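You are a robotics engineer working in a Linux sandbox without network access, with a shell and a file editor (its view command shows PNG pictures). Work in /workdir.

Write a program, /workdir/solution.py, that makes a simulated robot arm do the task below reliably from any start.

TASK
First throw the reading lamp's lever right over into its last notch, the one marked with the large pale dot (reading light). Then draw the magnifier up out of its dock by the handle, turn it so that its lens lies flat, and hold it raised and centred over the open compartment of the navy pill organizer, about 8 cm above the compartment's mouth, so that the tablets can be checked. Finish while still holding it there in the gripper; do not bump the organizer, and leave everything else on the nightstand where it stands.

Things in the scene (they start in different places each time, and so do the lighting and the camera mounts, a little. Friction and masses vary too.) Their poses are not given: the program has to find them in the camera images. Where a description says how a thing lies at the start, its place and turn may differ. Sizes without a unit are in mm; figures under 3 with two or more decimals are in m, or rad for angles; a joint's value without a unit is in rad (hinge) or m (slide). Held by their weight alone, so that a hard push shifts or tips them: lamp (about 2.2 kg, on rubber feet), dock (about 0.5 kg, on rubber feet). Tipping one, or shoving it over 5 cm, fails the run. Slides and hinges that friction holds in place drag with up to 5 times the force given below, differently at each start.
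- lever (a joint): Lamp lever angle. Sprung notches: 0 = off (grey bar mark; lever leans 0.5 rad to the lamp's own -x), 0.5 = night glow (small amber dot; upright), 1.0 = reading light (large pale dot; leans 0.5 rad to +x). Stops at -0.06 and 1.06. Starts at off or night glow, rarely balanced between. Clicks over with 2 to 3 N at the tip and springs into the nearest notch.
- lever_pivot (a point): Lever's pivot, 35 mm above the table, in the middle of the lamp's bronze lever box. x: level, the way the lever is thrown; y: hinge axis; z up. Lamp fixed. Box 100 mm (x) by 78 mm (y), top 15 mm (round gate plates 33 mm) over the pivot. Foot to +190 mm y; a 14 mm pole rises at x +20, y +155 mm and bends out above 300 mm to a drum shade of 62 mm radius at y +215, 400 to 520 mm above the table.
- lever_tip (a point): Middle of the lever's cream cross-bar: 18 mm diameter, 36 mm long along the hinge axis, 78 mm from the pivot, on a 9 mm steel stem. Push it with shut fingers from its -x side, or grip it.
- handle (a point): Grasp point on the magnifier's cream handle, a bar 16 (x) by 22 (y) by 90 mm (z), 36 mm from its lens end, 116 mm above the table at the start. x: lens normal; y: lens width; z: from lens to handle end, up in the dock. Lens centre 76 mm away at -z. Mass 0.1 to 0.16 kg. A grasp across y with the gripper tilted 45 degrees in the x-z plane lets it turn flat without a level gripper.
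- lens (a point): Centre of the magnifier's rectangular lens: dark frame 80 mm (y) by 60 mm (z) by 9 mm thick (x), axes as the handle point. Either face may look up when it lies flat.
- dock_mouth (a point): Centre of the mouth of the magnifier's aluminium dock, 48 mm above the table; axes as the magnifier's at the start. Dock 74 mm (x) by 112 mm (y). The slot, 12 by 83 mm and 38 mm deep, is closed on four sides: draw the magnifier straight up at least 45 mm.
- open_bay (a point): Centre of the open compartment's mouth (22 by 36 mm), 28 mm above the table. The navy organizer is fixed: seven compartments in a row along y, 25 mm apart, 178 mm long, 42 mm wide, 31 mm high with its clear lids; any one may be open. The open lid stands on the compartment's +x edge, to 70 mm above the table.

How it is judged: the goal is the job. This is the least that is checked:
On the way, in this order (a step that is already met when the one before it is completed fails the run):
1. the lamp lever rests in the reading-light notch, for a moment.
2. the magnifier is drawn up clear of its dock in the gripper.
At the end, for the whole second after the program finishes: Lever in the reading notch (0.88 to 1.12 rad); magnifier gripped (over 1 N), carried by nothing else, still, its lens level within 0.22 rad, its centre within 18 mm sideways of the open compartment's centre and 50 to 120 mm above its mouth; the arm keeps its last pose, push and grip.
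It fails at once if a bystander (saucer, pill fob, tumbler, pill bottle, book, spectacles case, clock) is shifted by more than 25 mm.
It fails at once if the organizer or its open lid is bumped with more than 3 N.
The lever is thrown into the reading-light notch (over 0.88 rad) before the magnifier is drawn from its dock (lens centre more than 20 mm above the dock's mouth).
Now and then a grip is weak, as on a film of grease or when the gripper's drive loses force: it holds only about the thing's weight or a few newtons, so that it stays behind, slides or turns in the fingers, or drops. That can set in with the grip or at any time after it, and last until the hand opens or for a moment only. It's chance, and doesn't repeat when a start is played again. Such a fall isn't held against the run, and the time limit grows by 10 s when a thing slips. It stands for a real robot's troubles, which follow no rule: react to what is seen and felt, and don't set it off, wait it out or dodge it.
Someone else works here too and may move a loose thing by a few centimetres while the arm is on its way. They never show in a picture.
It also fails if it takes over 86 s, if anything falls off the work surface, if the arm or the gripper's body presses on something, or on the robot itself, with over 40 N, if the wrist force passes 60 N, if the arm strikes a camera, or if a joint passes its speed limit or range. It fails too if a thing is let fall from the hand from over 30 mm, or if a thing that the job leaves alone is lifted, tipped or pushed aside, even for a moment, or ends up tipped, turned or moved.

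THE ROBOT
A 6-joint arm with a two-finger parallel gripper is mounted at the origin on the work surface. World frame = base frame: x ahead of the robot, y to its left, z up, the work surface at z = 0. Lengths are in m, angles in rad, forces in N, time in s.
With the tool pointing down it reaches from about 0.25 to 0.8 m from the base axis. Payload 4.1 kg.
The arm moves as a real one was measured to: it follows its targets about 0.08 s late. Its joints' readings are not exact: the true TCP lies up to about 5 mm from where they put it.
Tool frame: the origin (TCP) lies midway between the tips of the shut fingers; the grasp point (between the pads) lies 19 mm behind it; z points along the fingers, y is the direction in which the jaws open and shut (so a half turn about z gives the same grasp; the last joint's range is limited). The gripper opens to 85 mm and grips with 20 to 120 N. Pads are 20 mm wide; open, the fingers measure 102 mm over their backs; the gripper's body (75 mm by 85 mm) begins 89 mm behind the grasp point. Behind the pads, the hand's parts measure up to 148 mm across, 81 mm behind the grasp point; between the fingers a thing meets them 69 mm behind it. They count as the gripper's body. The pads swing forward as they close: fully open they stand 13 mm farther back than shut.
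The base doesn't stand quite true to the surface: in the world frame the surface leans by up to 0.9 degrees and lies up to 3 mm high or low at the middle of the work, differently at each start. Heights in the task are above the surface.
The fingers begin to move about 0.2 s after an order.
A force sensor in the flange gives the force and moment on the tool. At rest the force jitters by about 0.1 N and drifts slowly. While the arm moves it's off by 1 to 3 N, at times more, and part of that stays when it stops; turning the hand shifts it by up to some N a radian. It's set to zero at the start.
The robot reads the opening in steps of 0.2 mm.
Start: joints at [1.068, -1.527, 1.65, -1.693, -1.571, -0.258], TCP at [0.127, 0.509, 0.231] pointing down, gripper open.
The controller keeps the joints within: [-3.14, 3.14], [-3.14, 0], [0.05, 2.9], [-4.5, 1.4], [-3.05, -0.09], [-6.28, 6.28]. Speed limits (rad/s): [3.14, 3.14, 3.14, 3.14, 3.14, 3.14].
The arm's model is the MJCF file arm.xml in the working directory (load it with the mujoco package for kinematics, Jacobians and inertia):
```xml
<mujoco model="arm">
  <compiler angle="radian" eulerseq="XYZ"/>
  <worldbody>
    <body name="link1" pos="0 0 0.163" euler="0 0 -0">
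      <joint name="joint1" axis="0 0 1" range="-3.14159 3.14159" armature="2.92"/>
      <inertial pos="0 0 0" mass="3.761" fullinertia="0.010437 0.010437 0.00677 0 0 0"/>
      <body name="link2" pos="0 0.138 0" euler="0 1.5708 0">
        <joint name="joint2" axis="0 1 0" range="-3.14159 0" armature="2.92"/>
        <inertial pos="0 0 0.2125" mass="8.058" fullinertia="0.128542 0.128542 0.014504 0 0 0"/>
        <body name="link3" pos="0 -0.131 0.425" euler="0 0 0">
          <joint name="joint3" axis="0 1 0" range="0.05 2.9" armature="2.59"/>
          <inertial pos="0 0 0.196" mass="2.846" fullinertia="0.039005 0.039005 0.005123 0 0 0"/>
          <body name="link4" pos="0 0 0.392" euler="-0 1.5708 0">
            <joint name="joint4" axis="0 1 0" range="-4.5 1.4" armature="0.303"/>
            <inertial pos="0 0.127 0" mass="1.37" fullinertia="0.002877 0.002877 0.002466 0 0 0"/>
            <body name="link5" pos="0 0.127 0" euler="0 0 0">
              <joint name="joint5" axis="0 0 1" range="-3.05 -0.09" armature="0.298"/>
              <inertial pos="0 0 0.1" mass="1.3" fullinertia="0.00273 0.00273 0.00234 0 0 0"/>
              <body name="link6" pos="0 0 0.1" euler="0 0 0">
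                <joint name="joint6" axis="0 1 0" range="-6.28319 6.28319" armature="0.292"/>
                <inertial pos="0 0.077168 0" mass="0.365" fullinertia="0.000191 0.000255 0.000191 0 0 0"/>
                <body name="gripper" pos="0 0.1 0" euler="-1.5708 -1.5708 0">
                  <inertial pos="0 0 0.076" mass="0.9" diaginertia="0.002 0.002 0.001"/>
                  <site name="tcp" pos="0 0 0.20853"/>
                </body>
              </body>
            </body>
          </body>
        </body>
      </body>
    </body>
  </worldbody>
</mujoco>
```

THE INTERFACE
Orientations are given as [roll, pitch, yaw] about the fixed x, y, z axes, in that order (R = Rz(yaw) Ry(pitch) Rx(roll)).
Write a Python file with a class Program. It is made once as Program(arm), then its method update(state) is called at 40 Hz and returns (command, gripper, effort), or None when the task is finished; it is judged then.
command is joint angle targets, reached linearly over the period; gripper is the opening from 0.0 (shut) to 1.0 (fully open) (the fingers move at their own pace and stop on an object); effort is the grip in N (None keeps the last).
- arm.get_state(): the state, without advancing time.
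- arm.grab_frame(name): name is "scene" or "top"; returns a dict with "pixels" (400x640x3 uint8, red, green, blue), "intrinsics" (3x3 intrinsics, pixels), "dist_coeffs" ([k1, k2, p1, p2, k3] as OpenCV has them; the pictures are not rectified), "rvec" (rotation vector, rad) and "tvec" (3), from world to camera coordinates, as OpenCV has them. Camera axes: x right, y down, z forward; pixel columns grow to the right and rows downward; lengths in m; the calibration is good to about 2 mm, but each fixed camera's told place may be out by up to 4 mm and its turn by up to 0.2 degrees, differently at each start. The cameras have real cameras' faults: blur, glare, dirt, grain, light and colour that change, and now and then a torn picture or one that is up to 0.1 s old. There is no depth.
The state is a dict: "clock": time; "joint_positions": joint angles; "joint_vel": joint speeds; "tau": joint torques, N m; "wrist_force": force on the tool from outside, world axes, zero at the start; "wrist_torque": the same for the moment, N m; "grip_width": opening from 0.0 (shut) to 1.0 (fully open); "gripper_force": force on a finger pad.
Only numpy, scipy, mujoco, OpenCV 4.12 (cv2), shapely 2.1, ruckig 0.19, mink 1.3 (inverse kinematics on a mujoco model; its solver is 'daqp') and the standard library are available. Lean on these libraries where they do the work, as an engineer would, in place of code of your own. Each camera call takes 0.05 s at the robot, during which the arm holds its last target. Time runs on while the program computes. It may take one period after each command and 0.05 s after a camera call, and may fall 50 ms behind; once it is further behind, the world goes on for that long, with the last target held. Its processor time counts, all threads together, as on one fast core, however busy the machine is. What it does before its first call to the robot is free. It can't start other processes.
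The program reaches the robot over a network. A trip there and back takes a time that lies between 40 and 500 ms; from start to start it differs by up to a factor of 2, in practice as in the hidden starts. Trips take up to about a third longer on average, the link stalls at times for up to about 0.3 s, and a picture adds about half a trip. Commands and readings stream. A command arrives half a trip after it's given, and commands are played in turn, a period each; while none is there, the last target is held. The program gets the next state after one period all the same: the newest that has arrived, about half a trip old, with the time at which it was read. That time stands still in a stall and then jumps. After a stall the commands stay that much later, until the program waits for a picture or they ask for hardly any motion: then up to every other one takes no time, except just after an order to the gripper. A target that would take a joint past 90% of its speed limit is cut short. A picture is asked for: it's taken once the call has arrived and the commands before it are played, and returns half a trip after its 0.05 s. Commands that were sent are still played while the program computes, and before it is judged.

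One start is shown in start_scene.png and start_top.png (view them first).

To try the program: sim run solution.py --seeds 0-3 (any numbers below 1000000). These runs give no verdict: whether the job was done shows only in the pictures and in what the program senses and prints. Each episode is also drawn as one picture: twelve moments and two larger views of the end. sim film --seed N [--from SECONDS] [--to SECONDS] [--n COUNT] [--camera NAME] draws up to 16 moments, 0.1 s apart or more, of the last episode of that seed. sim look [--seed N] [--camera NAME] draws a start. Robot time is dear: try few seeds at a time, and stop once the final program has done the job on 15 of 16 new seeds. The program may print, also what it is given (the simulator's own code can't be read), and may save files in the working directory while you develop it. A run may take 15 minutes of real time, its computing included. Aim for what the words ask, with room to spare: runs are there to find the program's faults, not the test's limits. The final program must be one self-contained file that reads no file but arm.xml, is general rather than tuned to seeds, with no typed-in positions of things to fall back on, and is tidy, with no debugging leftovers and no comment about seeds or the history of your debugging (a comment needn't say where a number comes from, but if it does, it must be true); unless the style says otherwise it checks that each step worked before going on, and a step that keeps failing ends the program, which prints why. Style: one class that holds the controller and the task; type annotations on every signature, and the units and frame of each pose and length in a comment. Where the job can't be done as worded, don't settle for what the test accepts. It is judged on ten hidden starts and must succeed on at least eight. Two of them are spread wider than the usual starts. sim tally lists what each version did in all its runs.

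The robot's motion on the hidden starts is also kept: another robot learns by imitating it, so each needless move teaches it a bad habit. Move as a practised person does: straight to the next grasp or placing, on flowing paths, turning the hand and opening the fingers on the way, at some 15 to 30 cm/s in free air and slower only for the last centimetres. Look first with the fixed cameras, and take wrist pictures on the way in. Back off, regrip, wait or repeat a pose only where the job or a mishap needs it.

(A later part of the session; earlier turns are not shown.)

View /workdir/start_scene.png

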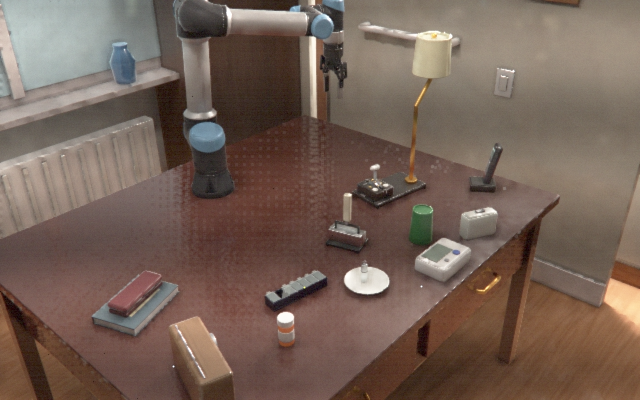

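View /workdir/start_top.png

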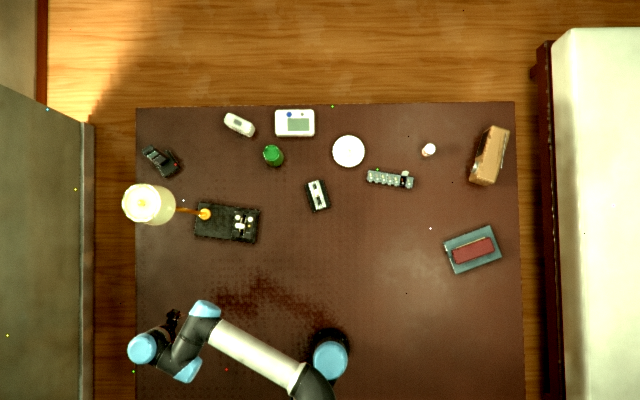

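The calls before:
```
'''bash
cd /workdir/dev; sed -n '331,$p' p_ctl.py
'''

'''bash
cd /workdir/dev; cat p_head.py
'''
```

```text
        else:
            raise RuntimeError("the lamp, the dock and the open compartment cannot all be made out")
        self.first_views = dict(zip(CAMERAS, views))
        self.last_seen = {"lamp": lamp_views, "dock": views}
        self.lever = self.read_lever(lamp_views, (0.0, 0.25, 0.5))[1]
        red, green, blue = cv2.split(cv2.GaussianBlur(table_map(top, 0.07, WORK_AREA), (0, 0), 3))
        self.tumbler[:2] = WORK_AREA[0] + CELL * np.array(cv2.minMaxLoc(green - np.maximum(red, blue))[3])
        self.note(f"lamp at {millimetres(self.lamp[:2])} with its lever at {self.lever} rad, dock at "
                  f"{millimetres(self.dock[:2])}, open compartment at {millimetres(self.over_bay(0)[:2])}")

    def read_lever(self, views: list[View], angles: Vector) -> tuple[float, float]:
        """The likeness and the angle (rad) of the likeliest of the lever's `angles`."""
        nudges = ((0, 0), (1.5, 0), (-1.5, 0), (0, 1.5), (0, -1.5))  # pixels
        scores = [(max(likeness([shifted(view, np.array(nudge)) for view in views], on_table(cross_bar_at(angle))(self.lamp))
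                       for nudge in nudges), angle) for angle in angles]
        return max(scores)

    def relocate(self, name: str, views: list[View], patches: list[Patch], guesses: list[Array]) -> Array:
        """The place of a loose thing that was at the first of the guessed places, or near it."""
        place = guesses[0]
        views = [{**view, "intrinsics": earlier["intrinsics"]} for view, earlier in zip(views, self.last_seen[name])]
        area, yaws = place[:2] + [[-0.3], [0.3]], place[3] + np.radians(np.arange(-30, 31, 10))
        found = [guess + (0, 0, place[2], 0) for guess in search(views[0], patches, 0.04, area, yaws, 3)
                 if np.linalg.norm(guess[:2] - place[:2]) < 0.1]
        score, seen, views = locate(views, patches, guesses + found, 0.45, 0.5, 1e-4)
        if score < 0.22:
            self.note(f"the {name} is hard to see; taking it to be where it was")
            return place
        self.last_seen[name] = views
        return seen

    def follow(self, name: str, scene: View, patches: list[Patch], place: Array) -> Array:
        """The place of a loose thing, found afresh with both cameras if the scene view shows it moved."""
        match, offset = displacement(self.last_seen[name][1], scene, on_table(patches)(place), place[2] + 0.04)
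        if match > 0.45 and np.linalg.norm(offset) < 0.002:
            return place
        seen = self.relocate(name, self.look(["top"]) + [scene], patches, [place, place + (*offset, 0, 0)])
        self.note(f"the {name} has moved by {millimetres(seen[:2] - place[:2])}")
        return seen

    def see_in_hand(self, glance: bool = False) -> float | None:
        """Update the magnifier's pose in the fingers; return how far it has turned (rad), None if unseen.

        With `glance`, the scene camera alone will do if it shows that nothing has slipped.
        """
        def slid(slip: Array) -> Array:  # slip: x, y, z (m, magnifier frame), then a turn about its y (rad)
            return pose(rotvec=(0, slip[3], 0)) @ pose(slip[:3])

        def shape(slip: Array) -> list[Patch]:
            return placed(MAGNIFIER, expected @ slid(slip))

        def refined(guess: Array) -> tuple[float, Array]:
            slip, corrected = fit(views, shape, guess, (0.002, 0.002, 0.002, 0.03), (0.005, 0.004, 0.015, 0.3), 0.4)
            return likeness(corrected, shape(slip)), slip

        views: list[View] = []
        for cameras, frames, sure in [(["scene"], 1, 0.4)] * glance + [(["top"] if glance else CAMERAS, 1, 0.3), (CAMERAS, 2, 0.22)]:
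            views = self.look(cameras, frames) + (views if cameras == ["top"] else [])
            if not self.holding():
                break
            expected = self.forward(self.state["joint_positions"]) @ self.held
            close = [np.array([x, 0, z, 0]) for x in (-0.006, 0, 0.006) for z in (-0.005, 0, 0.005)]
            score, slip = refined(max(close, key=lambda guess: likeness(views, shape(guess), 0.7)))
            if len(views) == 1 and (abs(slip[3]) > 0.08 or np.linalg.norm(slip[:3]) > 0.013):
                continue
            if len(views) == 2 and score < 0.52:
                turns = np.sign(expected[2, 0]) * np.radians(np.arange(0, 105, 8))
                guesses = [np.array([x, 0, z, turn]) for turn in turns
                           for x in (-0.009, 0, 0.009) for z in np.arange(-0.048, 0.013, 0.012)]
                guesses.sort(key=lambda guess: -likeness(views, shape(guess), 1.5))
                other = max((refined(guess) for guess in guesses[:4]), key=lambda result: result[0])
                if other[0] > score + 0.1:
                    score, slip = other
            if score > sure:
                self.held = self.held @ slid(slip)
                return float(abs(slip[3]))
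        return None

    def see_docked(self, views: list[View]) -> bool:
        """Place the dock afresh, and tell whether the magnifier stands in it."""
        self.dock = self.relocate("dock", views, FULL_DOCK, [self.dock])
        docked = likeness(views[1:], placed(HANDLE, standing(self.dock) @ pose(HANDLE_HEIGHT * UP))) > 0.33
        if docked:
            self.fallen = None
        return docked

    def see_fallen(self, views: list[View], near: Array, sure: float) -> bool:
        """Look for the magnifier lying near a point (m, world frame); True if its likeness passes `sure`."""
        flat, before = pose(0.008 * UP, (0, np.pi / 2, 0)), list(self.first_views.values())

        def lying(params: Array) -> Array:  # params: the handle point's place, then roll and pitch (rad)
            return standing(params) @ pose(rotvec=(params[4], params[5], 0)) @ flat

        def shape(params: Array) -> list[Patch]:
            return placed(MAGNIFIER, lying(params))

        def novelty(seen: list[View], params: Array) -> float:  # what was there from the start is something else
            return likeness(seen, shape(params)) - 0.5 * max(0.0, likeness(before[:len(seen)], shape(params)))

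        def refined(guess: Array, tilting: float) -> tuple[float, Array]:
            steps, spread = (0.002, 0.002, 0.002, 0.03, tilting, tilting), (0.05, 0.05, 0.002 + tilting / 4, 1, 0.2, 0.2)
            params, corrected = fit(views, shape, guess, steps, spread, 0.6)
            return novelty(corrected, params), params

        places = search(views[0], placed(MAGNIFIER, flat), 0.01, near[:2] + [[-0.32], [0.32]], FULL_TURN, 8)
        guesses = sorted((np.r_[place[:2], self.dock[2], place[3], 0, 0] for place in places),
                         key=lambda guess: -novelty(views[:1], guess))
        score, params = max((refined(guess, 0.0) for guess in guesses[:3]), key=lambda result: result[0])
        cylinders = self.obstacles(["handle"])
        outline = (np.vstack([RIM, [(0, 0, z, 1) for z in (-0.02, 0.015, 0.05)]]) @ lying(params).T)[:, None, :2]
        propped = (np.linalg.norm(outline - cylinders[:, :2], axis=2) < cylinders[:, 2])[:, cylinders[:, 3] == 0].any()
        if propped or score < 0.4:
            tilted = [guess + (0, 0, z, 0, roll, pitch) for guess in guesses[:2] for z in np.arange(0, 0.055, 0.009)
                      for roll in (-0.45, 0, 0.45) for pitch in np.arange(-0.6, 0.61, 0.2)]
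            tilted.sort(key=lambda guess: -likeness(views, shape(guess), 1.0))
            other = max((refined(guess, 0.04) for guess in tilted[:4]), key=lambda result: result[0])
            if other[0] > score + (0.03 if propped else 0.25):
                score, params = other
        if score < sure or visible_share(views[0], shape(params)) < 0.6:
            return False
        self.fallen = lying(params)
        return True

    # ------------------------------------------------------------ the lever

    def pushing(self, x: float, lift: float = 0.0) -> Array:
        """TCP pose (world frame) of the shut fingers at `x` (m, lamp frame), `lift` m over the push's path.

        The path is a parabola that climbs a little faster than the cross-bar, so that friction helps.
        """
        z = PUSH_APEX - (x + LEVER_GAP) ** 2 / (2 * PUSH_RADIUS) + lift
        return self.nearer_grip(standing(self.lamp) @ pose((x, 0, z), np.pi * np.sqrt([0.5, 0.5, 0])))

    def felt_click(self) -> bool:
        """Whether the fingers were lately pushed back on their way from the middle notch to the last."""
        to_lamp = np.linalg.inv(standing(self.lamp))
        for state in self.history:
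            x, y, z, _ = to_lamp @ self.forward(state["joint_positions"])[:, 3]
            force = to_lamp[1, :3] @ state["wrist_torque"] / TOOL_LENGTH  # N; steadier than the force reading
            if abs(x + 0.008) < 0.014 and abs(y) < 0.02 and z < PUSH_APEX + 0.006 and force > 1.3:
                return True
        return False

    def throw_lever(self) -> Steps:
        """Throw the lever into its last notch, and end with the open hand standing off from the handle."""
        felt = False
        for _ in range(TRIES):
            entry, finish = LEVER_LENGTH * np.sin(np.array([self.lever, 0.91]) - 0.5) - (LEVER_GAP + 0.016, LEVER_GAP)
            back = pose(-0.032 * standing(self.lamp)[:3, 0])
            poised, over = back @ self.pushing(entry), back @ back @ self.pushing(entry, 0.09)
            ways = [[]] + [way[:-1] for way in self.ways(self.tcp, poised)[1:]] + self.ways(self.tcp, over)
            yield from self.travel(self.best_route([way + [poised] for way in ways], SHUT), SHUT, SHUT)

            self.lamp = self.follow("lamp", self.look(["scene"])[0], LAMP, self.lamp)
            self.history.clear()
            legs = [(self.pushing(entry), FLICK, SHUT), (self.pushing(finish), FLICK, SHUT)]
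            yield from self.glide(legs, self.bump_guard(2 * BUMP), arch=(finish - entry) ** 2 / (8 * PUSH_RADIUS))
            self.lever = 1.0
            yield from self.approach(self.moved(0.055 * UP - 0.015 * standing(self.lamp)[:3, 0]))

            scene, pushed = self.look(["scene"])[0], self.lamp
            felt = felt or self.felt_click()
            score, self.lever = self.read_lever([scene], NOTCHES)
            if score < 0.45 or self.lever < 1:
                self.lamp = self.follow("lamp", scene, LAMP, self.lamp)
                felt = felt and np.linalg.norm(self.lamp[:2] - pushed[:2]) < 0.012  # else the lamp gave way instead
                score, self.lever = self.read_lever([scene], NOTCHES)
            if score < (0.5 if felt else 0.35):  # the cross-bar is hidden or in shadow
                self.lever = 1.0 if felt else 0.0
            if self.lever == 1:
                self.note("the lever is in the reading notch")
                self.dock = self.follow("dock", scene, FULL_DOCK, self.dock)
                return
            self.note("the lever has not gone over")
        raise RuntimeError("the lever will not stay in the reading notch")

    # ------------------------------------------------------------ the magnifier

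    def resting(self) -> Array:
        """The magnifier's pose (world frame) where it waits to be grasped."""
        return standing(self.dock) @ pose(HANDLE_HEIGHT * UP) if self.fallen is None else self.fallen

    def grasps(self) -> list[Array]:
        """TCP poses (world frame) across the handle's width: tilted at the dock, else from above."""
        magnifier = self.resting()
        if self.fallen is None:
            grasps = [pose(rotvec=(0, lean * 0.75 * np.pi, 0)) @ pose(PAD_SETBACK * UP) for lean in (-1, 1)]
        else:
            down = np.arctan2(-magnifier[2, 0], -magnifier[2, 2])
            grasps = [pose(along * UP, (0, down, 0)) @ pose(0.002 * UP) for along in (-0.012, 0.008, 0.028)]
        return [self.nearer_grip(magnifier @ grasp) for grasp in grasps]

    def approach(self, clear: Array) -> Steps:
        """Choose a grasp, and go by the TCP pose `clear` (world frame) to stand off from it, opening on the way."""
        opening, grasps = WIDE if self.fallen is None else NARROW, self.grasps()
        without = ["lever"] if self.opening == SHUT else []
        if self.fallen is not None:  # as near the lens as the things round it allow
            gaps = [self.clearance(self.spheres(joints, opening), grasp, self.obstacles()) if joints is not None else -1
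                    for grasp in grasps for joints in [self.reach(grasp)]]
            grasps = [grasps[int(np.argmax(np.minimum(gaps, 0.01)))]]
        routes = [[clear] + way for grasp in grasps for way in self.ways(clear, grasp @ pose(-STANDOFF * UP))]
        route = self.best_route(routes, opening, without=without)
        self.aim = np.linalg.inv(self.resting()) @ route[-1] @ pose(STANDOFF * UP)
        yield from self.travel(route, self.opening, opening)

    def feel_down(self, goal: Array) -> Steps:
        """Lower the open fingers round a fallen magnifier's handle, to a TCP pose (world frame) or as near
        it as leaves them room to close above the table, which is felt for."""
        opening, on_top = self.opening, goal[2, 3] > self.dock[2] + 0.016
        legs = [(goal @ pose(-0.045 * UP), NEAR, opening), (goal @ pose(-0.002 * UP), 0.4 * SLOW, opening)]
        touched = not (yield from self.glide(legs, self.bump_guard(4.0, 3.0)))
        if not touched and not on_top:
            yield from self.wait_for(lambda: False, 0.4)
            touched = not (yield from self.glide([(goal @ pose((PAD_SWING + 0.001) * UP), CREEP, opening)],
                                                 self.bump_guard(3.0, 0.0)))
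        if touched or not on_top:
            lowest = self.forward(self.state["joint_positions"]) if touched else self.tcp
            yield from self.glide([(lowest @ pose(-(PAD_SWING + 0.0015) * UP), NEAR, opening)])

    def grasp(self) -> Steps:
        """Close in on the handle and grip it; return the route for carrying it, or None without a firm grip."""
        goal, opening = self.resting() @ self.aim, self.opening
        standoff = goal @ pose(-STANDOFF * UP)
        if self.fallen is None:
            aside = np.linalg.norm((np.linalg.inv(goal) @ self.tcp)[:2, 3]) > 0.008
            legs = [(goal @ pose(-0.06 * UP), NEAR, opening)] if aside else []
            legs += [(goal @ pose(-0.008 * UP), NEAR, opening), (goal, NEAR, SHUT)]
            if not (yield from self.glide(legs, self.bump_guard(6.0))) and self.opening != SHUT:
                self.note("the fingers ran into something")
                yield from self.glide([(standoff, NEAR, opening)])
                return None
        else:
            yield from self.feel_down(goal)
        held = np.linalg.inv(self.tcp) @ self.resting()
        held[1, 3] = 0.0  # the fingers centre it
        for _ in range(2):
            self.opening, self.held = SHUT, held
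            yield self.command()
            route = self.carry_route([self.moved(DRAW * UP)], self.over_bay(HOLD_HEIGHT))  # while the fingers close
            yield from self.wait_for(lambda: self.firm() or self.width() < 0.004, 1.2)
            if self.firm():
                return route
            missed = not self.holding()
            self.note("the fingers missed the handle" if missed else "the grip is weak")
            yield from self.release(opening)
            if missed:
                break
        yield from self.glide([(standoff, NEAR, opening)])
        return None

    def over_bay(self, height: float) -> Array:
        """The point (m, world frame) `height` m above the open compartment's mouth."""
        return (standing(self.organizer) @ (0, self.bay, BAY_HEIGHT + height, 1))[:3]

    def levelled(self, centre: Array, heading: float) -> Array:
        """TCP pose (world frame) for the lens flat at `centre` (m), its far end towards `heading` (rad)."""
        options = [pose(centre, heading * UP) @ pose(rotvec=(0, -np.pi / 2, 0)) @ pose(-LENS[:3], flip * UP)
                   @ np.linalg.inv(self.held) for flip in (0, np.pi)]
        return min(options, key=lambda tcp: tcp[2, 2])

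    def heading(self) -> float:
        """Where the lens's far end points (rad about world z)."""
        x, y, _ = -(self.tcp @ self.held)[:3, 2]
        return float(np.arctan2(y, x))

    def carry_route(self, first: list[Array], target: Array) -> list[Array]:
        """TCP poses by `first` to the lens level above `target` (m), with room to come down (world frame)."""
        start = first[-1] if first else self.tcp
        high = np.r_[target[:2], self.organizer[2] + CARRY_HEIGHT]
        goals = [self.levelled(high, heading) for heading in np.radians(np.arange(-180, 180, 20))]
        routes = [first + [goal, pose(target - high) @ goal] for goal in goals
                  if np.linalg.norm(turn_between(start, goal)) < 2.7]
        watched = target + [(x, y, z) for x in (-0.025, 0.025) for y in (-0.025, 0.025) for z in (0, 0.02)]
        return self.best_route(routes, HANDLE_WIDTH, watched, without=["dock"] if first else [])[:-1]

    def carry(self, lifted: Array, poised: Array) -> Steps:
        """Draw the magnifier up and over, by two TCP poses (world frame); return whether the grip held."""
        start, bumped = self.tcp, self.bump_guard(2 * BUMP)
        legs = [(between(start, lifted, 0.35), NEAR, SHUT), (lifted, FAST, SHUT), (poised, FAST, SHUT)]
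        if (yield from self.glide(legs, lambda: bumped() or self.grip_failed())):
            return True
        self.note("the magnifier has slipped or caught on something")
        if self.tcp[2, 3] < start[2, 3] + 0.033:  # the lens has not left the slot
            yield from self.glide([(start, SLOW, SHUT)], self.bump_guard())
            yield from self.release(WIDE if self.fallen is None else NARROW)
        return False

    def present(self) -> Steps:
        """Lower the lens to its place, checking it before and after; return whether it is there."""
        target, slips = self.over_bay(HOLD_HEIGHT), 0
        for attempt in range(TRIES):
            turn = self.see_in_hand(glance=attempt == 0) if self.holding() else None
            if turn is None or not (yield from self.wait_for(self.firm, 0.2)):
                self.note("the magnifier is not held as it should be")
                return False
            magnifier = self.tcp @ self.held
            error, tilt = (magnifier @ LENS)[:3] - target, np.arccos(min(1.0, abs(magnifier[2, 0])))
            if np.linalg.norm(error[:2]) < 0.008 and abs(error[2]) < 0.012 and tilt < 0.1:
                self.note(f"the lens is level within {tilt:.2f} rad and {millimetres(error)} from its place")
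                return True
            if turn > 0.12:
                self.note(f"the magnifier has turned {turn:.2f} rad in the fingers")
                slips += 1
                if slips > 1 or turn > 0.45:
                    return False
            goal, bumped = self.levelled(target, self.heading()), self.bump_guard()
            if turn > 0.12 and self.route_cost([goal], HANDLE_WIDTH, self.obstacles(), None, 0) > COLLISION_COST:
                return False
            legs = [(pose(max(error[2], 0) * UP / 2) @ goal, NEAR, SHUT)] if turn > 0.12 else []
            yield from self.glide(legs + [(goal, NEAR, SHUT)], lambda: bumped() or self.grip_failed())
        return False

    def lay_down(self, seated: Array) -> Steps:
        """Lay a slipping magnifier on a free part of the table; `seated` is its pose in the TCP frame
        as it was grasped. The lens's end is set down first and the handle pivots in a light grip."""
        self.held, spot = seated, self.free_spot()
        self.note(f"laying the magnifier down at {millimetres(spot[:2])} to grip it afresh")
        rise = [self.moved((CARRY_HEIGHT + 0.015 - self.tcp[2, 3]) * UP)] if self.tcp[2, 3] < CARRY_HEIGHT else []
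        route = self.carry_route(rise, spot + 0.1 * UP)
        if not (yield from self.glide([(each, FAST, SHUT) for each in route], lambda: not self.holding())):
            return
        ahead = np.array([np.cos(self.heading()), np.sin(self.heading()), 0])
        if self.see_in_hand() is None:
            self.held = seated @ pose(rotvec=(0, np.sign((self.tcp @ seated)[2, 0]) * np.pi / 2, 0))
        magnifier = self.tcp @ self.held
        along = np.linalg.inv(magnifier) @ self.tcp @ (0, 0, -0.012, 1)
        pivot = (magnifier @ (0, 0, along[2], 1))[:3]  # where the pads pinch the handle
        length = along[2] + 0.106
        droop = np.clip(np.arctan2(magnifier[2, 2], -magnifier[:3, 2] @ ahead), 0, np.pi / 2)
        lowest = 0.016 + pivot[2] - self.tcp[2, 3]
        heights = np.linspace(max(length * np.sin(droop), lowest) + 0.015, lowest, 5)
        slopes = np.minimum(np.arcsin(np.minimum((heights[:-1] + 0.01) / length, 1)), min(droop, 1.25))
        backs = np.r_[0, np.cumsum(-np.diff(heights) * np.tan(slopes))]
        # A magnifier that hangs straight down is tipped forward first, so that it cannot jam on the table.
        tip = np.cross(ahead, UP) * max(0.0, droop - 1.15)
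        poses = [pose(spot + height * UP + (backs[-1] / 2 - back - 0.03) * ahead, share * tip) @ pose(-pivot) @ self.tcp
                 for height, back, share in zip(heights, backs, (1, 1, 0.7, 0.3, 0))]
        yield from self.glide([(poses[0], NEAR, SHUT)], lambda: not self.holding())
        self.effort, bumped = LIGHT_GRIP, self.bump_guard(15.0, 2.0)
        yield from self.glide([(each, SLOW, SHUT) for each in poses[1:]], lambda: bumped() or not self.holding())

    def stand_aside(self, near: Array) -> Steps:
        """Move the empty hand to where both cameras can see the table round a point (m, world frame)."""
        bearing, yaw = np.arctan2(near[1], near[0]), np.arctan2(self.tcp[1, 1], self.tcp[0, 1]) - np.pi / 2
        stations = [pose((reach * np.cos(bearing + swing), reach * np.sin(bearing + swing), 0.25), yaw * UP)
                    @ pose(rotvec=(0, np.pi, 0)) for reach in (0.3, 0.42) for swing in (-0.7, -0.35, 0, 0.45, 0.8)]
        routes = [[station] for station in stations if np.linalg.norm(station - self.tcp) > 0.15]
        watched = near + [(x, y, 0.02) for x in (-0.08, 0, 0.08) for y in (-0.08, 0, 0.08)]
        yield from self.travel(self.best_route(routes, self.opening, watched, 6.0), self.opening, self.opening)

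    def find_again(self) -> Steps:
        """Let go, find the magnifier wherever it has come to rest, and stand off from its handle."""
        near = self.tcp[:3, 3] * (1, 1, 0)
        if self.opening == SHUT:
            yield from self.release(NARROW)
        if self.tcp[2, 3] < 0.13:
            yield from self.glide([(pose(0.04 * UP) @ self.tcp @ pose(-0.06 * UP), FAST, self.opening)])
        for attempt in range(TRIES + 1):
            views = self.look(frames=1 + attempt // 2)
            if not (self.see_docked(views) or self.see_fallen(views, near, 0.45 if attempt < 2 else 0.3)):
                yield from self.stand_aside(near)
                continue
            self.note("the magnifier is in its dock" if self.fallen is None
                      else f"the magnifier lies at {millimetres(self.fallen[:3, 3])}")
            yield from self.approach(self.tcp)
            handle = self.resting()
            match, offset = displacement(views[1], self.look(["scene"])[0], placed(MAGNIFIER, handle), handle[2, 3])
            if match < 0.5 or np.linalg.norm(offset) < 0.006:
                return
            near = handle[:3, 3] * (1, 1, 0)
        raise RuntimeError("the magnifier is nowhere to be seen")

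    # ------------------------------------------------------------ the task

    def run(self) -> Steps:
        """The whole task."""
        self.joints = np.array(self.state["joint_positions"], float)
        self.tcp = self.forward(self.joints)
        self.survey()
        yield from self.throw_lever()
        for attempt in range(TRIES):
            if attempt:
                yield from self.find_again()
            route = yield from self.grasp()
            if route is not None:
                seated = self.held
                if (yield from self.carry(*route)) and (yield from self.present()):
                    self.note("done")
                    return
                if self.held is not None and self.holding():
                    yield from self.lay_down(seated)
        raise RuntimeError("the magnifier cannot be held over the compartment")
```

```text
"""Throw the lamp's lever, then hold the magnifier flat over the organizer's open compartment.

Things are found by fitting simple solid models to the pictures of both fixed cameras. Motions are
blended straight legs of the tool, checked against a coarse model of the arm and the scene.

Units are m, rad, s and N, except for the model dimensions given to box() and rod(), which are mm.
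A pose is a 4x4 transform into the world (base) frame, unless its comment names another frame.
"""
from __future__ import annotations

from collections import deque
from collections.abc import Callable, Generator, Sequence
from typing import Any

import cv2
import mink
import mujoco
import numpy as np
import ruckig
from scipy.spatial.transform import Rotation

Array = np.ndarray
Vector = Sequence[float] | Array
Patch = tuple[str, Array, Array | None]  # paint, corners (m), outward normal (None: seen from all sides)
Shape = Callable[[Array], list[Patch]]  # parameters -> patches in the world frame, back to front
View = dict[str, Any]  # a picture, its calibration and the mask of pixels that the arm leaves clear
Leg = tuple[Array, float, float]  # TCP pose to reach (world), speed (m/s), opening on the way (m)
Command = tuple[Array, float, float]  # joint targets (rad), opening (0 to 1), grip (N)
Steps = Generator[Command, None, Any]

PERIOD = 0.025  # s
UP = np.array([0.0, 0.0, 1.0])  # world frame
FAST, NEAR, SLOW, CREEP = 0.28, 0.14, 0.07, 0.002  # m/s: free air, near things, in contact, feeling out
TURN_RADIUS = 0.2  # m of travel that one rad of turning counts as
MAX_OPENING, WIDE, NARROW, SHUT = 0.085, 0.072, 0.052, 0.0  # m between the pads
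PAD_SETBACK = 0.019  # m from the TCP back to the grasp point, along tool z
PAD_SWING = 0.004  # m that the pads move forward as they close from NARROW
TOOL_LENGTH = 0.29  # m from the pads to the point that the wrist torque is taken about
FLICK = 0.18  # m/s: brisk enough that the lever clicks over before the lamp can start to slide
GRIP, LIGHT_GRIP, WEAK_GRIP = 80.0, 20.0, 25.0  # N: for carrying, for pivoting, too little to carry
BUMP = 9.0  # N of unexpected force that stops a move
STANDOFF = 0.085  # m back along tool z, where the last look before a grasp is taken
COLLISION_COST = 20.0  # rad of joint travel that a route through a thing counts as
TRIES = 4

PIVOT_HEIGHT, LEVER_LENGTH = 0.035, 0.078  # m above the table; m from pivot to cross-bar
NOTCHES = (0.0, 0.5, 1.0)  # rad: off, night glow, reading light
LEVER_GAP = 0.017  # m from the cross-bar's axis to the TCP when the shut fingers touch it
PUSH_APEX, PUSH_RADIUS = 0.101, 0.053  # m: the fingertips' path, its top above the table and its radius there
HANDLE_HEIGHT = 0.116  # m, handle point above the table when docked
HANDLE_WIDTH = 0.022  # m, along the magnifier's y
LENS = np.array([0.0, 0.0, -0.076, 1.0])  # m, lens centre in the magnifier's frame
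RIM = np.array([(0, y, z, 1) for y in (-0.036, 0, 0.036) for z in (-0.102, -0.076, -0.05)])  # m, likewise
DRAW = 0.115  # m straight up: the lens clears the slot even if the handle slides in the fingers
BAY_HEIGHT, BAY_PITCH = 0.028, 0.025  # m above the table; m between compartments
HOLD_HEIGHT = 0.08  # m, lens centre above the compartment's mouth
CARRY_HEIGHT = 0.2  # m, lens above the table: a magnifier that swings down still clears the lid

# Spheres that cover the arm: body, first and last centre (m, body frame), radius (m), number, and
# how far the centres move along y per m of opening.
ARM_SPHERES = (
    ("link2", (0, 0, 0), (0, 0, 0.425), 0.068, 8, 0),
    ("link3", (0, 0, 0), (0, 0, 0.392), 0.052, 10, 0),
    ("link4", (0, -0.01, 0), (0, 0.127, 0), 0.048, 5, 0),
    ("link5", (0, 0, -0.02), (0, 0, 0.1), 0.048, 5, 0),
    ("link6", (0, -0.02, 0), (0, 0.1, 0), 0.048, 5, 0),
    ("gripper", (0, 0, 0.03), (0, 0, 0.08), 0.044, 3, 0),
    ("gripper", (0, -0.042, 0.105), (0, -0.012, 0.135), 0.022, 3, -0.25),
    ("gripper", (0, 0.042, 0.105), (0, 0.012, 0.135), 0.022, 3, 0.25),
    ("gripper", (0, -0.005, 0.155), (0, -0.002, 0.2), 0.009, 5, -0.5),
    ("gripper", (0, 0.005, 0.155), (0, 0.002, 0.2), 0.009, 5, 0.5),
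)

CAMERAS = ("top", "scene")
WORK_AREA = np.array([(0.15, -0.62), (0.88, 0.72)])  # m, least and greatest x, y searched (world frame)
HALF_TURN, FULL_TURN = (np.radians(np.arange(-limit, limit, 10)) for limit in (90, 180))  # yaws searched
SUPERSAMPLE = 3
CELL = 0.005  # m per pixel of the table map that is searched
PAINT = {  # rough red, green, blue; a face "paint axis" falls back on "paint"
    "table": (135, 80, 72), "bronze": (70, 65, 55), "brass": (235, 170, 60), "pole": (160, 100, 40),
    "pale": (250, 250, 245), "cream": (250, 245, 230), "steel": (190, 185, 175), "slot": (25, 22, 20),
    "rubber": (50, 45, 40), "alu": (140, 110, 105), "alu 2": (210, 205, 200), "frame": (50, 48, 45),
    "navy": (45, 45, 65), "lids": (165, 170, 170), "bay": (40, 35, 45), "flap": (200, 180, 170),
    "glass": (190, 185, 180),
}


# ---------------------------------------------------------------- geometry and models

def pose(xyz: Vector = (0, 0, 0), rotvec: Vector = (0, 0, 0)) -> Array:
    """Pose from a translation (m) and a rotation vector (rad), both in the parent frame."""
    result = np.eye(4)
    result[:3, :3] = cv2.Rodrigues(np.asarray(rotvec, float))[0]
    result[:3, 3] = xyz
    return result


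def standing(place: Array) -> Array:
    """World pose of a thing on the table, from its place: x, y, table height (m), yaw (rad)."""
    return pose(place[:3], place[3] * UP)


def turn_between(first: Array, second: Array) -> Array:
    """Rotation vector (rad, world frame) that turns one pose into the other."""
    return Rotation.from_matrix(second[:3, :3] @ first[:3, :3].T).as_rotvec()


def between(first: Array, second: Array, share: float) -> Array:
    """The pose that lies a share (0 to 1) of the way from one pose to another."""
    result = pose(first[:3, 3] + share * (second[:3, 3] - first[:3, 3]), share * turn_between(first, second))
    result[:3, :3] = result[:3, :3] @ first[:3, :3]
    return result


def millimetres(lengths: Array) -> str:
    """Lengths (m) as text."""
    return f"({', '.join(str(round(1000 * length)) for length in lengths)}) mm"


def box(paint: str, x: Vector, y: Vector, z: Vector) -> list[Patch]:
    """Faces of a box, from its extents (mm, the thing's own frame)."""
    corners = np.array([(a, b, c) for a in x for b in y for c in z]) / 1000
    return [(f"{paint} {axis}", corners[corners[:, axis] == edge], side * np.eye(3)[axis])
            for axis in range(3)
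            for side, edge in ((-1, corners[:, axis].min()), (1, corners[:, axis].max()))]


def rod(paint: str, start: Vector, end: Vector, radius: float, axis: int = 2) -> list[Patch]:
    """A cylinder along one axis, from its end centres and radius (mm, the thing's own frame)."""
    angles = np.linspace(0, 2 * np.pi, 12, endpoint=False)
    ring = radius * np.roll(np.c_[np.cos(angles), np.sin(angles), 0 * angles], axis - 2, axis=1)
    return [(paint, np.vstack([ring + start, ring + end]) / 1000, None)]


def placed(patches: list[Patch], frame: Array) -> list[Patch]:
    """The patches carried from their own frame to the pose `frame`."""
    turn = frame[:3, :3]
    return [(paint, corners @ turn.T + frame[:3, 3], None if normal is None else turn @ normal)
            for paint, corners, normal in patches]


# Own frames: on the table, under the lever's pivot, the dock's mouth and the organizer's middle.
LEVER_BOX = (box("bronze box", (-50, 50), (-39, 39), (17, 50)) + box("slot", (-48, 48), (-5, 5), (49.9, 50))
             + [patch for y in (-24, 24)
                for patch in rod("pale", (25, y, 50), (25, y, 51), 10.5) + rod("brass dot", (0, y, 50), (0, y, 51), 5.5)])
LAMP = (box("bronze", (-65, 65), (-50, 190), (2, 17)) + rod("brass", (20, 155, 24), (20, 155, 30), 21)
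        + rod("pole", (20, 155, 30), (20, 155, 300), 7) + LEVER_BOX
        + box("steel gate", (-20, 20), (-9.5, -6.5), (58, 64)) + box("steel gate", (-20, 20), (6.5, 9.5), (58, 64)))
DOCK = box("rubber", (-37, 37), (-56, 56), (1, 10)) + box("alu", (-20, 20), (-53, 53), (10, 48))
ORGANIZER = box("navy", (-21, 21), (-89, 89), (0, 28)) + box("lids", (-21, 20), (-87, 87), (28, 31))
# Own frames: at the pivot with z along the stem, and at the handle point.
CROSS_BAR = rod("cream", (0, -18, 78), (0, 18, 78), 9, axis=1)
HANDLE = box("cream", (-8, 8), (-11, 11), (-36, 54))
MAGNIFIER = (box("frame", (-3, 3), (-38.5, 38.5), (-105, -47)) + box("glass", (-3, 3), (-33.5, 33.5), (-100, -52))[:2]
             + box("steel", (-4, 4), (-5, 5), (-47, -36)) + HANDLE)
FULL_DOCK = (DOCK + box("frame", (-4.5, 4.5), (-40, -35), (48, 70)) + box("frame", (-4.5, 4.5), (35, 40), (48, 70))
             + box("frame", (-4.5, 4.5), (-40, 40), (65, 70)) + placed(HANDLE, pose(HANDLE_HEIGHT * UP)))


def on_table(patches: list[Patch]) -> Shape:
    """The shape of a thing that stands on the table; its parameters are its place."""
    return lambda place: placed(patches, standing(place))


def cross_bar_at(angle: float) -> list[Patch]:
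    """The lever's cross-bar at its joint angle (rad), in the lamp's frame."""
    return placed(CROSS_BAR, pose(PIVOT_HEIGHT * UP, (0, angle - 0.5, 0)))


def organizer_with(bay: float) -> list[Patch]:
    """The organizer with the compartment at y = `bay` (m, own frame) open."""
    y = 1000 * bay
    return (ORGANIZER + box("bay", (-20, 19), (y - 12, y + 12), (30.9, 31))
            + box("flap", (21, 23), (y - 11, y + 11), (31, 70)))


# ---------------------------------------------------------------- vision

def make_view(frames: list[dict[str, Any]]) -> View:
    """Merge frames of one camera into a view."""
    frame = frames[0]
    camera = pose(np.ravel(frame["tvec"]), np.ravel(frame["rvec"]))  # world to camera
    image = np.mean([np.asarray(each["pixels"], np.float32) for each in frames], axis=0)
    return {"image": cv2.GaussianBlur(image, (3, 3), 0.5), "clear": np.ones(image.shape[:2], np.uint8),
            "camera": camera, "eye": np.linalg.inv(camera)[:3, 3],
            "intrinsics": np.asarray(frame["intrinsics"], float),
            "distortion": np.asarray(frame["dist_coeffs"], float)}


def shifted(view: View, shift: Array) -> View:
    """The view with its calibration corrected by `shift` pixels (column, row)."""
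    intrinsics = view["intrinsics"].copy()
    intrinsics[:2, 2] += shift
    return {**view, "intrinsics": intrinsics}


def project(view: View, points: Array) -> Array:
    """Pixel column and row of points (m, world frame)."""
    local = points @ view["camera"][:3, :3].T + view["camera"][:3, 3]
    return cv2.projectPoints(local, np.zeros(3), np.zeros(3), view["intrinsics"], view["distortion"])[0][:, 0]


def outlines(view: View, patches: list[Patch]) -> list[tuple[str, Array]]:
    """Paint and pixel corners of the patches that face the camera."""
    facing = [patch for patch in patches if patch[2] is None or patch[2] @ (view["eye"] - patch[1][0]) > 0]
    pixels = project(view, np.vstack([patch[1] for patch in facing]))
    ends = np.cumsum([len(patch[1]) for patch in facing])
    return [(patch[0], pixels[end - len(patch[1]):end]) for patch, end in zip(facing, ends)]


def window_round(view: View, polygons: list[tuple[str, Array]]) -> tuple[Array, Array]:
    """First and last pixel of a window round the polygons, leaving out the lamp's tall pole."""
    pixels = np.vstack([corners for paint, corners in polygons if paint != "pole"])
    size = np.array(view["image"].shape[1::-1])
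    first = np.clip(pixels.min(0).astype(int) - 6, 0, size - 8)
    return first, np.clip(pixels.max(0).astype(int) + 8, first + 8, size)


def render(polygons: list[tuple[str, Array]], first: Array, last: Array, paints: list[str], values: Array) -> Array:
    """Draw polygons softly into a window; values[0] fills the background, values[i + 1] paints[i]."""
    width, height = last - first
    canvas = np.zeros((height * SUPERSAMPLE, width * SUPERSAMPLE), np.uint8)
    for paint, corners in polygons:
        if paint in paints:
            sixteenths = ((corners - first + 0.5) * (16 * SUPERSAMPLE) - 8).astype(np.int32)
            cv2.fillConvexPoly(canvas, cv2.convexHull(sixteenths), paints.index(paint) + 1, cv2.LINE_8, 4)
    fine = np.take(values.astype(np.float32), canvas, axis=0)
    return cv2.GaussianBlur(cv2.resize(fine, (width, height), interpolation=cv2.INTER_AREA), (5, 5), 0.7)


def render_nominal(polygons: list[tuple[str, Array]], first: Array, last: Array) -> Array:
    """Red, green, blue and coverage of polygons in their rough colours on the table."""
    paints = sorted({paint for paint, _ in polygons})
    colours = [(*PAINT["table"], 0)] + [(*PAINT.get(paint, PAINT[paint.split()[0]]), 1) for paint in paints]
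    return render(polygons, first, last, paints, np.array(colours))


def features(image: Array) -> list[Array]:
    """Brightness and redness: the table is red and the things on it are not."""
    red, green, blue = (image[..., channel] for channel in range(3))
    redness = cv2.GaussianBlur((red - green) / (red + green + 40), (5, 5), 0.8)
    return [np.sqrt(np.maximum(green + blue, 0) + 20), redness]


def likeness(views: list[View], patches: list[Patch], blur: float = 0.0) -> float:
    """Correlation (-1 to 1) between the fine detail of the patches and of the visible pixels.

    A `blur` (pixels) makes it forgive a rough guess.
    """
    total, weight = 0.0, 1e-6
    for view in views:
        polygons = outlines(view, patches)
        first, last = window_round(view, polygons)
        window = np.s_[first[1]:last[1], first[0]:last[0]]
        model = render_nominal(polygons, first, last)
        near = cv2.dilate((model[..., 3] > 0.3).astype(np.uint8), np.ones((7, 7), np.uint8))
        keep = (near & view["clear"][window]) > 0
        if keep.sum() < 40:
            continue
        share = keep.sum() / near.sum()
        for part, wide, pair in zip((0.7, 0.3), (2.5, 5), zip(features(model), features(view["image"][window]))):
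            drawn, seen = ((cv2.GaussianBlur(each, (0, 0), blur + 0.1) - cv2.GaussianBlur(each, (0, 0), wide + 2 * blur))[keep]
                           for each in pair)
            drawn, seen = drawn - drawn.mean(), seen - seen.mean()
            total += share * part * (drawn @ seen) / (np.linalg.norm(drawn) * np.linalg.norm(seen) + 1e-9)
        weight += share
    return float(total / max(weight, 0.5))


def visible_share(view: View, patches: list[Patch]) -> float:
    """The share of the patches' pixels that the arm leaves clear."""
    polygons = outlines(view, patches)
    first, last = window_round(view, polygons)
    cover = render_nominal(polygons, first, last)[..., 3]
    return float((cover * view["clear"][first[1]:last[1], first[0]:last[0]]).sum() / (cover.sum() + 1e-6))


def normal_equations(view: View, shape: Shape, params: Array, steps: Array) -> tuple[Array, Array]:
    """Gauss-Newton matrix and gradient for a shape's parameters and the view's pixel shift.

    Every paint gets the colour that suits the picture best, so the lighting does not matter.
    """
    count = len(params) + 2
    polygons = outlines(view, shape(params))
    first, last = window_round(view, polygons)
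    window = np.s_[first[1]:last[1], first[0]:last[0]]
    paints = sorted({paint for paint, _ in polygons})
    cover = render(polygons, first, last, paints, np.eye(len(paints) + 1))
    near = cv2.dilate((cover[..., 0] < 0.7).astype(np.uint8), np.ones((9, 9), np.uint8))
    keep = (near & view["clear"][window]) > 0
    if keep.sum() < 60:
        return np.zeros((count, count)), np.zeros(count)

    slope = np.argwhere(keep) / 30
    basis = np.c_[np.ones(len(slope)), slope - slope.mean(0), cover[keep][:, 1:]]
    seen, weights = view["image"][window][keep], np.ones(len(basis))
    for _ in range(3):
        weighted = basis.T * weights
        solver = np.linalg.solve(weighted @ basis + 0.05 * np.eye(basis.shape[1]), weighted)
        colours = solver @ seen
        residual = seen - basis @ colours
        error = (residual ** 2).sum(1)
        scale = 4 * np.median(error) + 30
        weights = 1 / (1 + error / scale)

    values = np.vstack([np.zeros(3), colours[3:]])
    columns = []
    for step, change in zip(steps, np.diag(steps)):
        if step == 0:
            columns.append(np.zeros_like(seen))
            continue
        ahead, behind = (render(outlines(view, shape(params + side * change)), first, last, paints, values)
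                         for side in (1, -1))
        columns.append((ahead - behind)[keep] / (2 * step))
    columns += [-gradient[keep] for gradient in np.gradient(cover @ values, axis=(1, 0))]
    jacobian = np.stack(columns, -1).reshape(len(basis), -1)
    jacobian = (jacobian - basis @ (solver @ jacobian)).reshape(-1, count)
    weighted = jacobian.T * np.repeat(weights, 3) / (40 * scale)  # the pixels' errors are far from independent
    return weighted @ jacobian, weighted @ residual.ravel()


def fit(views: list[View], shape: Shape, start: Array, steps: Vector, spread: Vector,
        slack: float) -> tuple[Array, list[View]]:
    """Refine a shape's parameters; also return the views with their calibration made to agree.

    `steps` are the parameters' difference steps (0 holds one), `spread` says how far they may stray
    from `start`, and `slack` how many pixels the calibration may be out.
    """
    count, steps = len(start), np.asarray(steps, float)
    prior = np.r_[start, np.zeros(2 * len(views))]
    stiffness = 1 / np.r_[spread, np.full(2 * len(views), slack)] ** 2
    reach = np.r_[np.where(steps > 0, 3 * steps, 1), np.full(2 * len(views), 1.5)]
    guess, corrected = prior.copy(), views
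    for _ in range(6):
        matrix, gradient = np.diag(stiffness), stiffness * (prior - guess)
        for number, view in enumerate(corrected):
            index = np.r_[:count, count + 2 * number, count + 2 * number + 1]
            block, pull = normal_equations(view, shape, guess[:count], steps)
            matrix[np.ix_(index, index)] += block
            gradient[index] += pull
        change = np.linalg.solve(matrix, gradient)
        size = np.abs(change / reach).max()
        guess += change / max(1.0, size)
        corrected = [shifted(view, shift) for view, shift in zip(views, guess[count:].reshape(-1, 2))]
        if size < 0.08:
            break
    return guess[:count], corrected


def table_map(view: View, height: float, area: Array) -> Array:
    """The picture as seen from straight above, x along the columns and y down the rows.

    `area` holds the least and the greatest x, y, and `height` the z that is mapped (m, world frame).
    """
    x, y = (np.arange(low, high, 4 * CELL) for low, high in zip(area[0] + 1.5 * CELL, area[1]))
    grid = np.stack([*np.meshgrid(x, y), np.full((len(y), len(x)), height)], -1)
    pixels = project(view, grid.reshape(-1, 3)).astype(np.float32).reshape(len(y), len(x), 2)
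    image = view["image"].copy()
    image[view["clear"] == 0] = np.median(image[pixels[..., 1].astype(int).clip(0, image.shape[0] - 1),
                                                pixels[..., 0].astype(int).clip(0, image.shape[1] - 1)], (0, 1))
    return cv2.remap(image, cv2.resize(pixels, None, fx=4, fy=4), None, cv2.INTER_LINEAR,
                     borderMode=cv2.BORDER_REPLICATE)


def search(view: View, patches: list[Patch], height: float, area: Array, yaws: Array, count: int) -> list[Array]:
    """The likeliest places (x, y, 0 in m, yaw in rad; world frame) of a thing in a view from above."""
    polygons = [(paint, corners[:, :2] / CELL) for paint, corners, normal in patches
                if normal is None or normal[2] > 0.5]
    extent = np.vstack([corners for _, corners in polygons])
    first = np.floor(extent.min(0)).astype(int) - 3
    templates = features(render_nominal(polygons, first, np.ceil(extent.max(0)).astype(int) + 4))
    maps = features(table_map(view, height, area))
    for layers in (templates, maps):
        layers[0] = layers[0] - cv2.GaussianBlur(layers[0], (0, 0), 5)
    corners = np.array([(0, 0), (1, 0), (0, 1), (1, 1)]) * maps[0].shape[::-1]
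    found = []
    for yaw in yaws:
        turn = pose(rotvec=yaw * UP)[:2, :2]
        turned = corners @ turn
        warp = np.c_[turn, turn @ turned.min(0)]
        size = np.ceil(np.ptp(turned, axis=0)).astype(int)
        score = sum(part * cv2.matchTemplate(
            cv2.warpAffine(layer, warp, size, flags=cv2.INTER_LINEAR | cv2.WARP_INVERSE_MAP,
                           borderValue=float(layer.mean())), template, cv2.TM_CCOEFF_NORMED)
            for part, layer, template in zip((0.65, 0.35), maps, templates))
        for _ in range(count):
            _, best, _, peak = cv2.minMaxLoc(score)
            cv2.circle(score, peak, 8, -1, -1)
            found.append((best, *(area[0] + CELL * warp @ np.r_[peak - first, 1]), 0.0, yaw))
    places: list[Array] = []
    for _, *place in sorted(found, reverse=True):
        if len(places) < count and all(np.linalg.norm(other[:2] - place[:2]) > 0.04 for other in places):
            places.append(np.array(place))
    return places


def locate(views: list[View], patches: list[Patch], guesses: list[Array], sure: float, slack: float,
           rise: float) -> tuple[float, Array, list[View]]:
    """Refine guessed places until one's likeness passes `sure`: likeness, place and corrected views.

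    The calibration may be out by `slack` pixels and the table's height by `rise` m.
    """
    shape, results = on_table(patches), []
    for guess in sorted(guesses, key=lambda place: -likeness(views, shape(place))):
        place, corrected = fit(views, shape, guess, (0.002, 0.002, 0.002, 0.03), (0.05, 0.05, rise, 1), slack)
        results.append((likeness(corrected, shape(place)), place, corrected))
        if results[-1][0] > sure:
            break
    return max(results, key=lambda result: result[0])


def displacement(before: View, now: View, patches: list[Patch], height: float) -> tuple[float, Array]:
    """How well a thing matches between two views of one camera, and how far it has gone (m, world x, y).

    `patches` (world frame) are where it was, and its middle is at z = `height` (m).
    """
    reach = 22  # pixels
    polygons = outlines(before, patches)
    first, last = window_round(before, polygons)
    mask = cv2.dilate((render_nominal(polygons, first, last)[..., 3] > 0.3).astype(np.uint8), np.ones((3, 3), np.uint8))
    size = tuple(last - first + 2 * reach)
    crop = np.c_[np.eye(2), reach - first]
    details = []
    for view in (before, now):
        brightness = features(cv2.warpAffine(view["image"], crop, size, borderMode=cv2.BORDER_REPLICATE))[0]
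        detail = cv2.GaussianBlur(brightness, (0, 0), 0.7) - cv2.GaussianBlur(brightness, (0, 0), 3)
        details.append(detail * cv2.warpAffine(view["clear"], crop, size))
    scores = cv2.matchTemplate(details[1], details[0][reach:-reach, reach:-reach], cv2.TM_CCORR_NORMED, mask=mask)
    _, best, _, peak = cv2.minMaxLoc(np.nan_to_num(scores, posinf=0, neginf=0))
    middle = np.r_[np.vstack([corners for _, corners, _ in patches])[:, :2].mean(0), height]
    pixels = project(now, middle + 0.01 * np.eye(4, 3, k=-1))
    return best, 0.01 * np.linalg.solve((pixels[1:3] - pixels[0]).T, np.array(peak) - reach)
```

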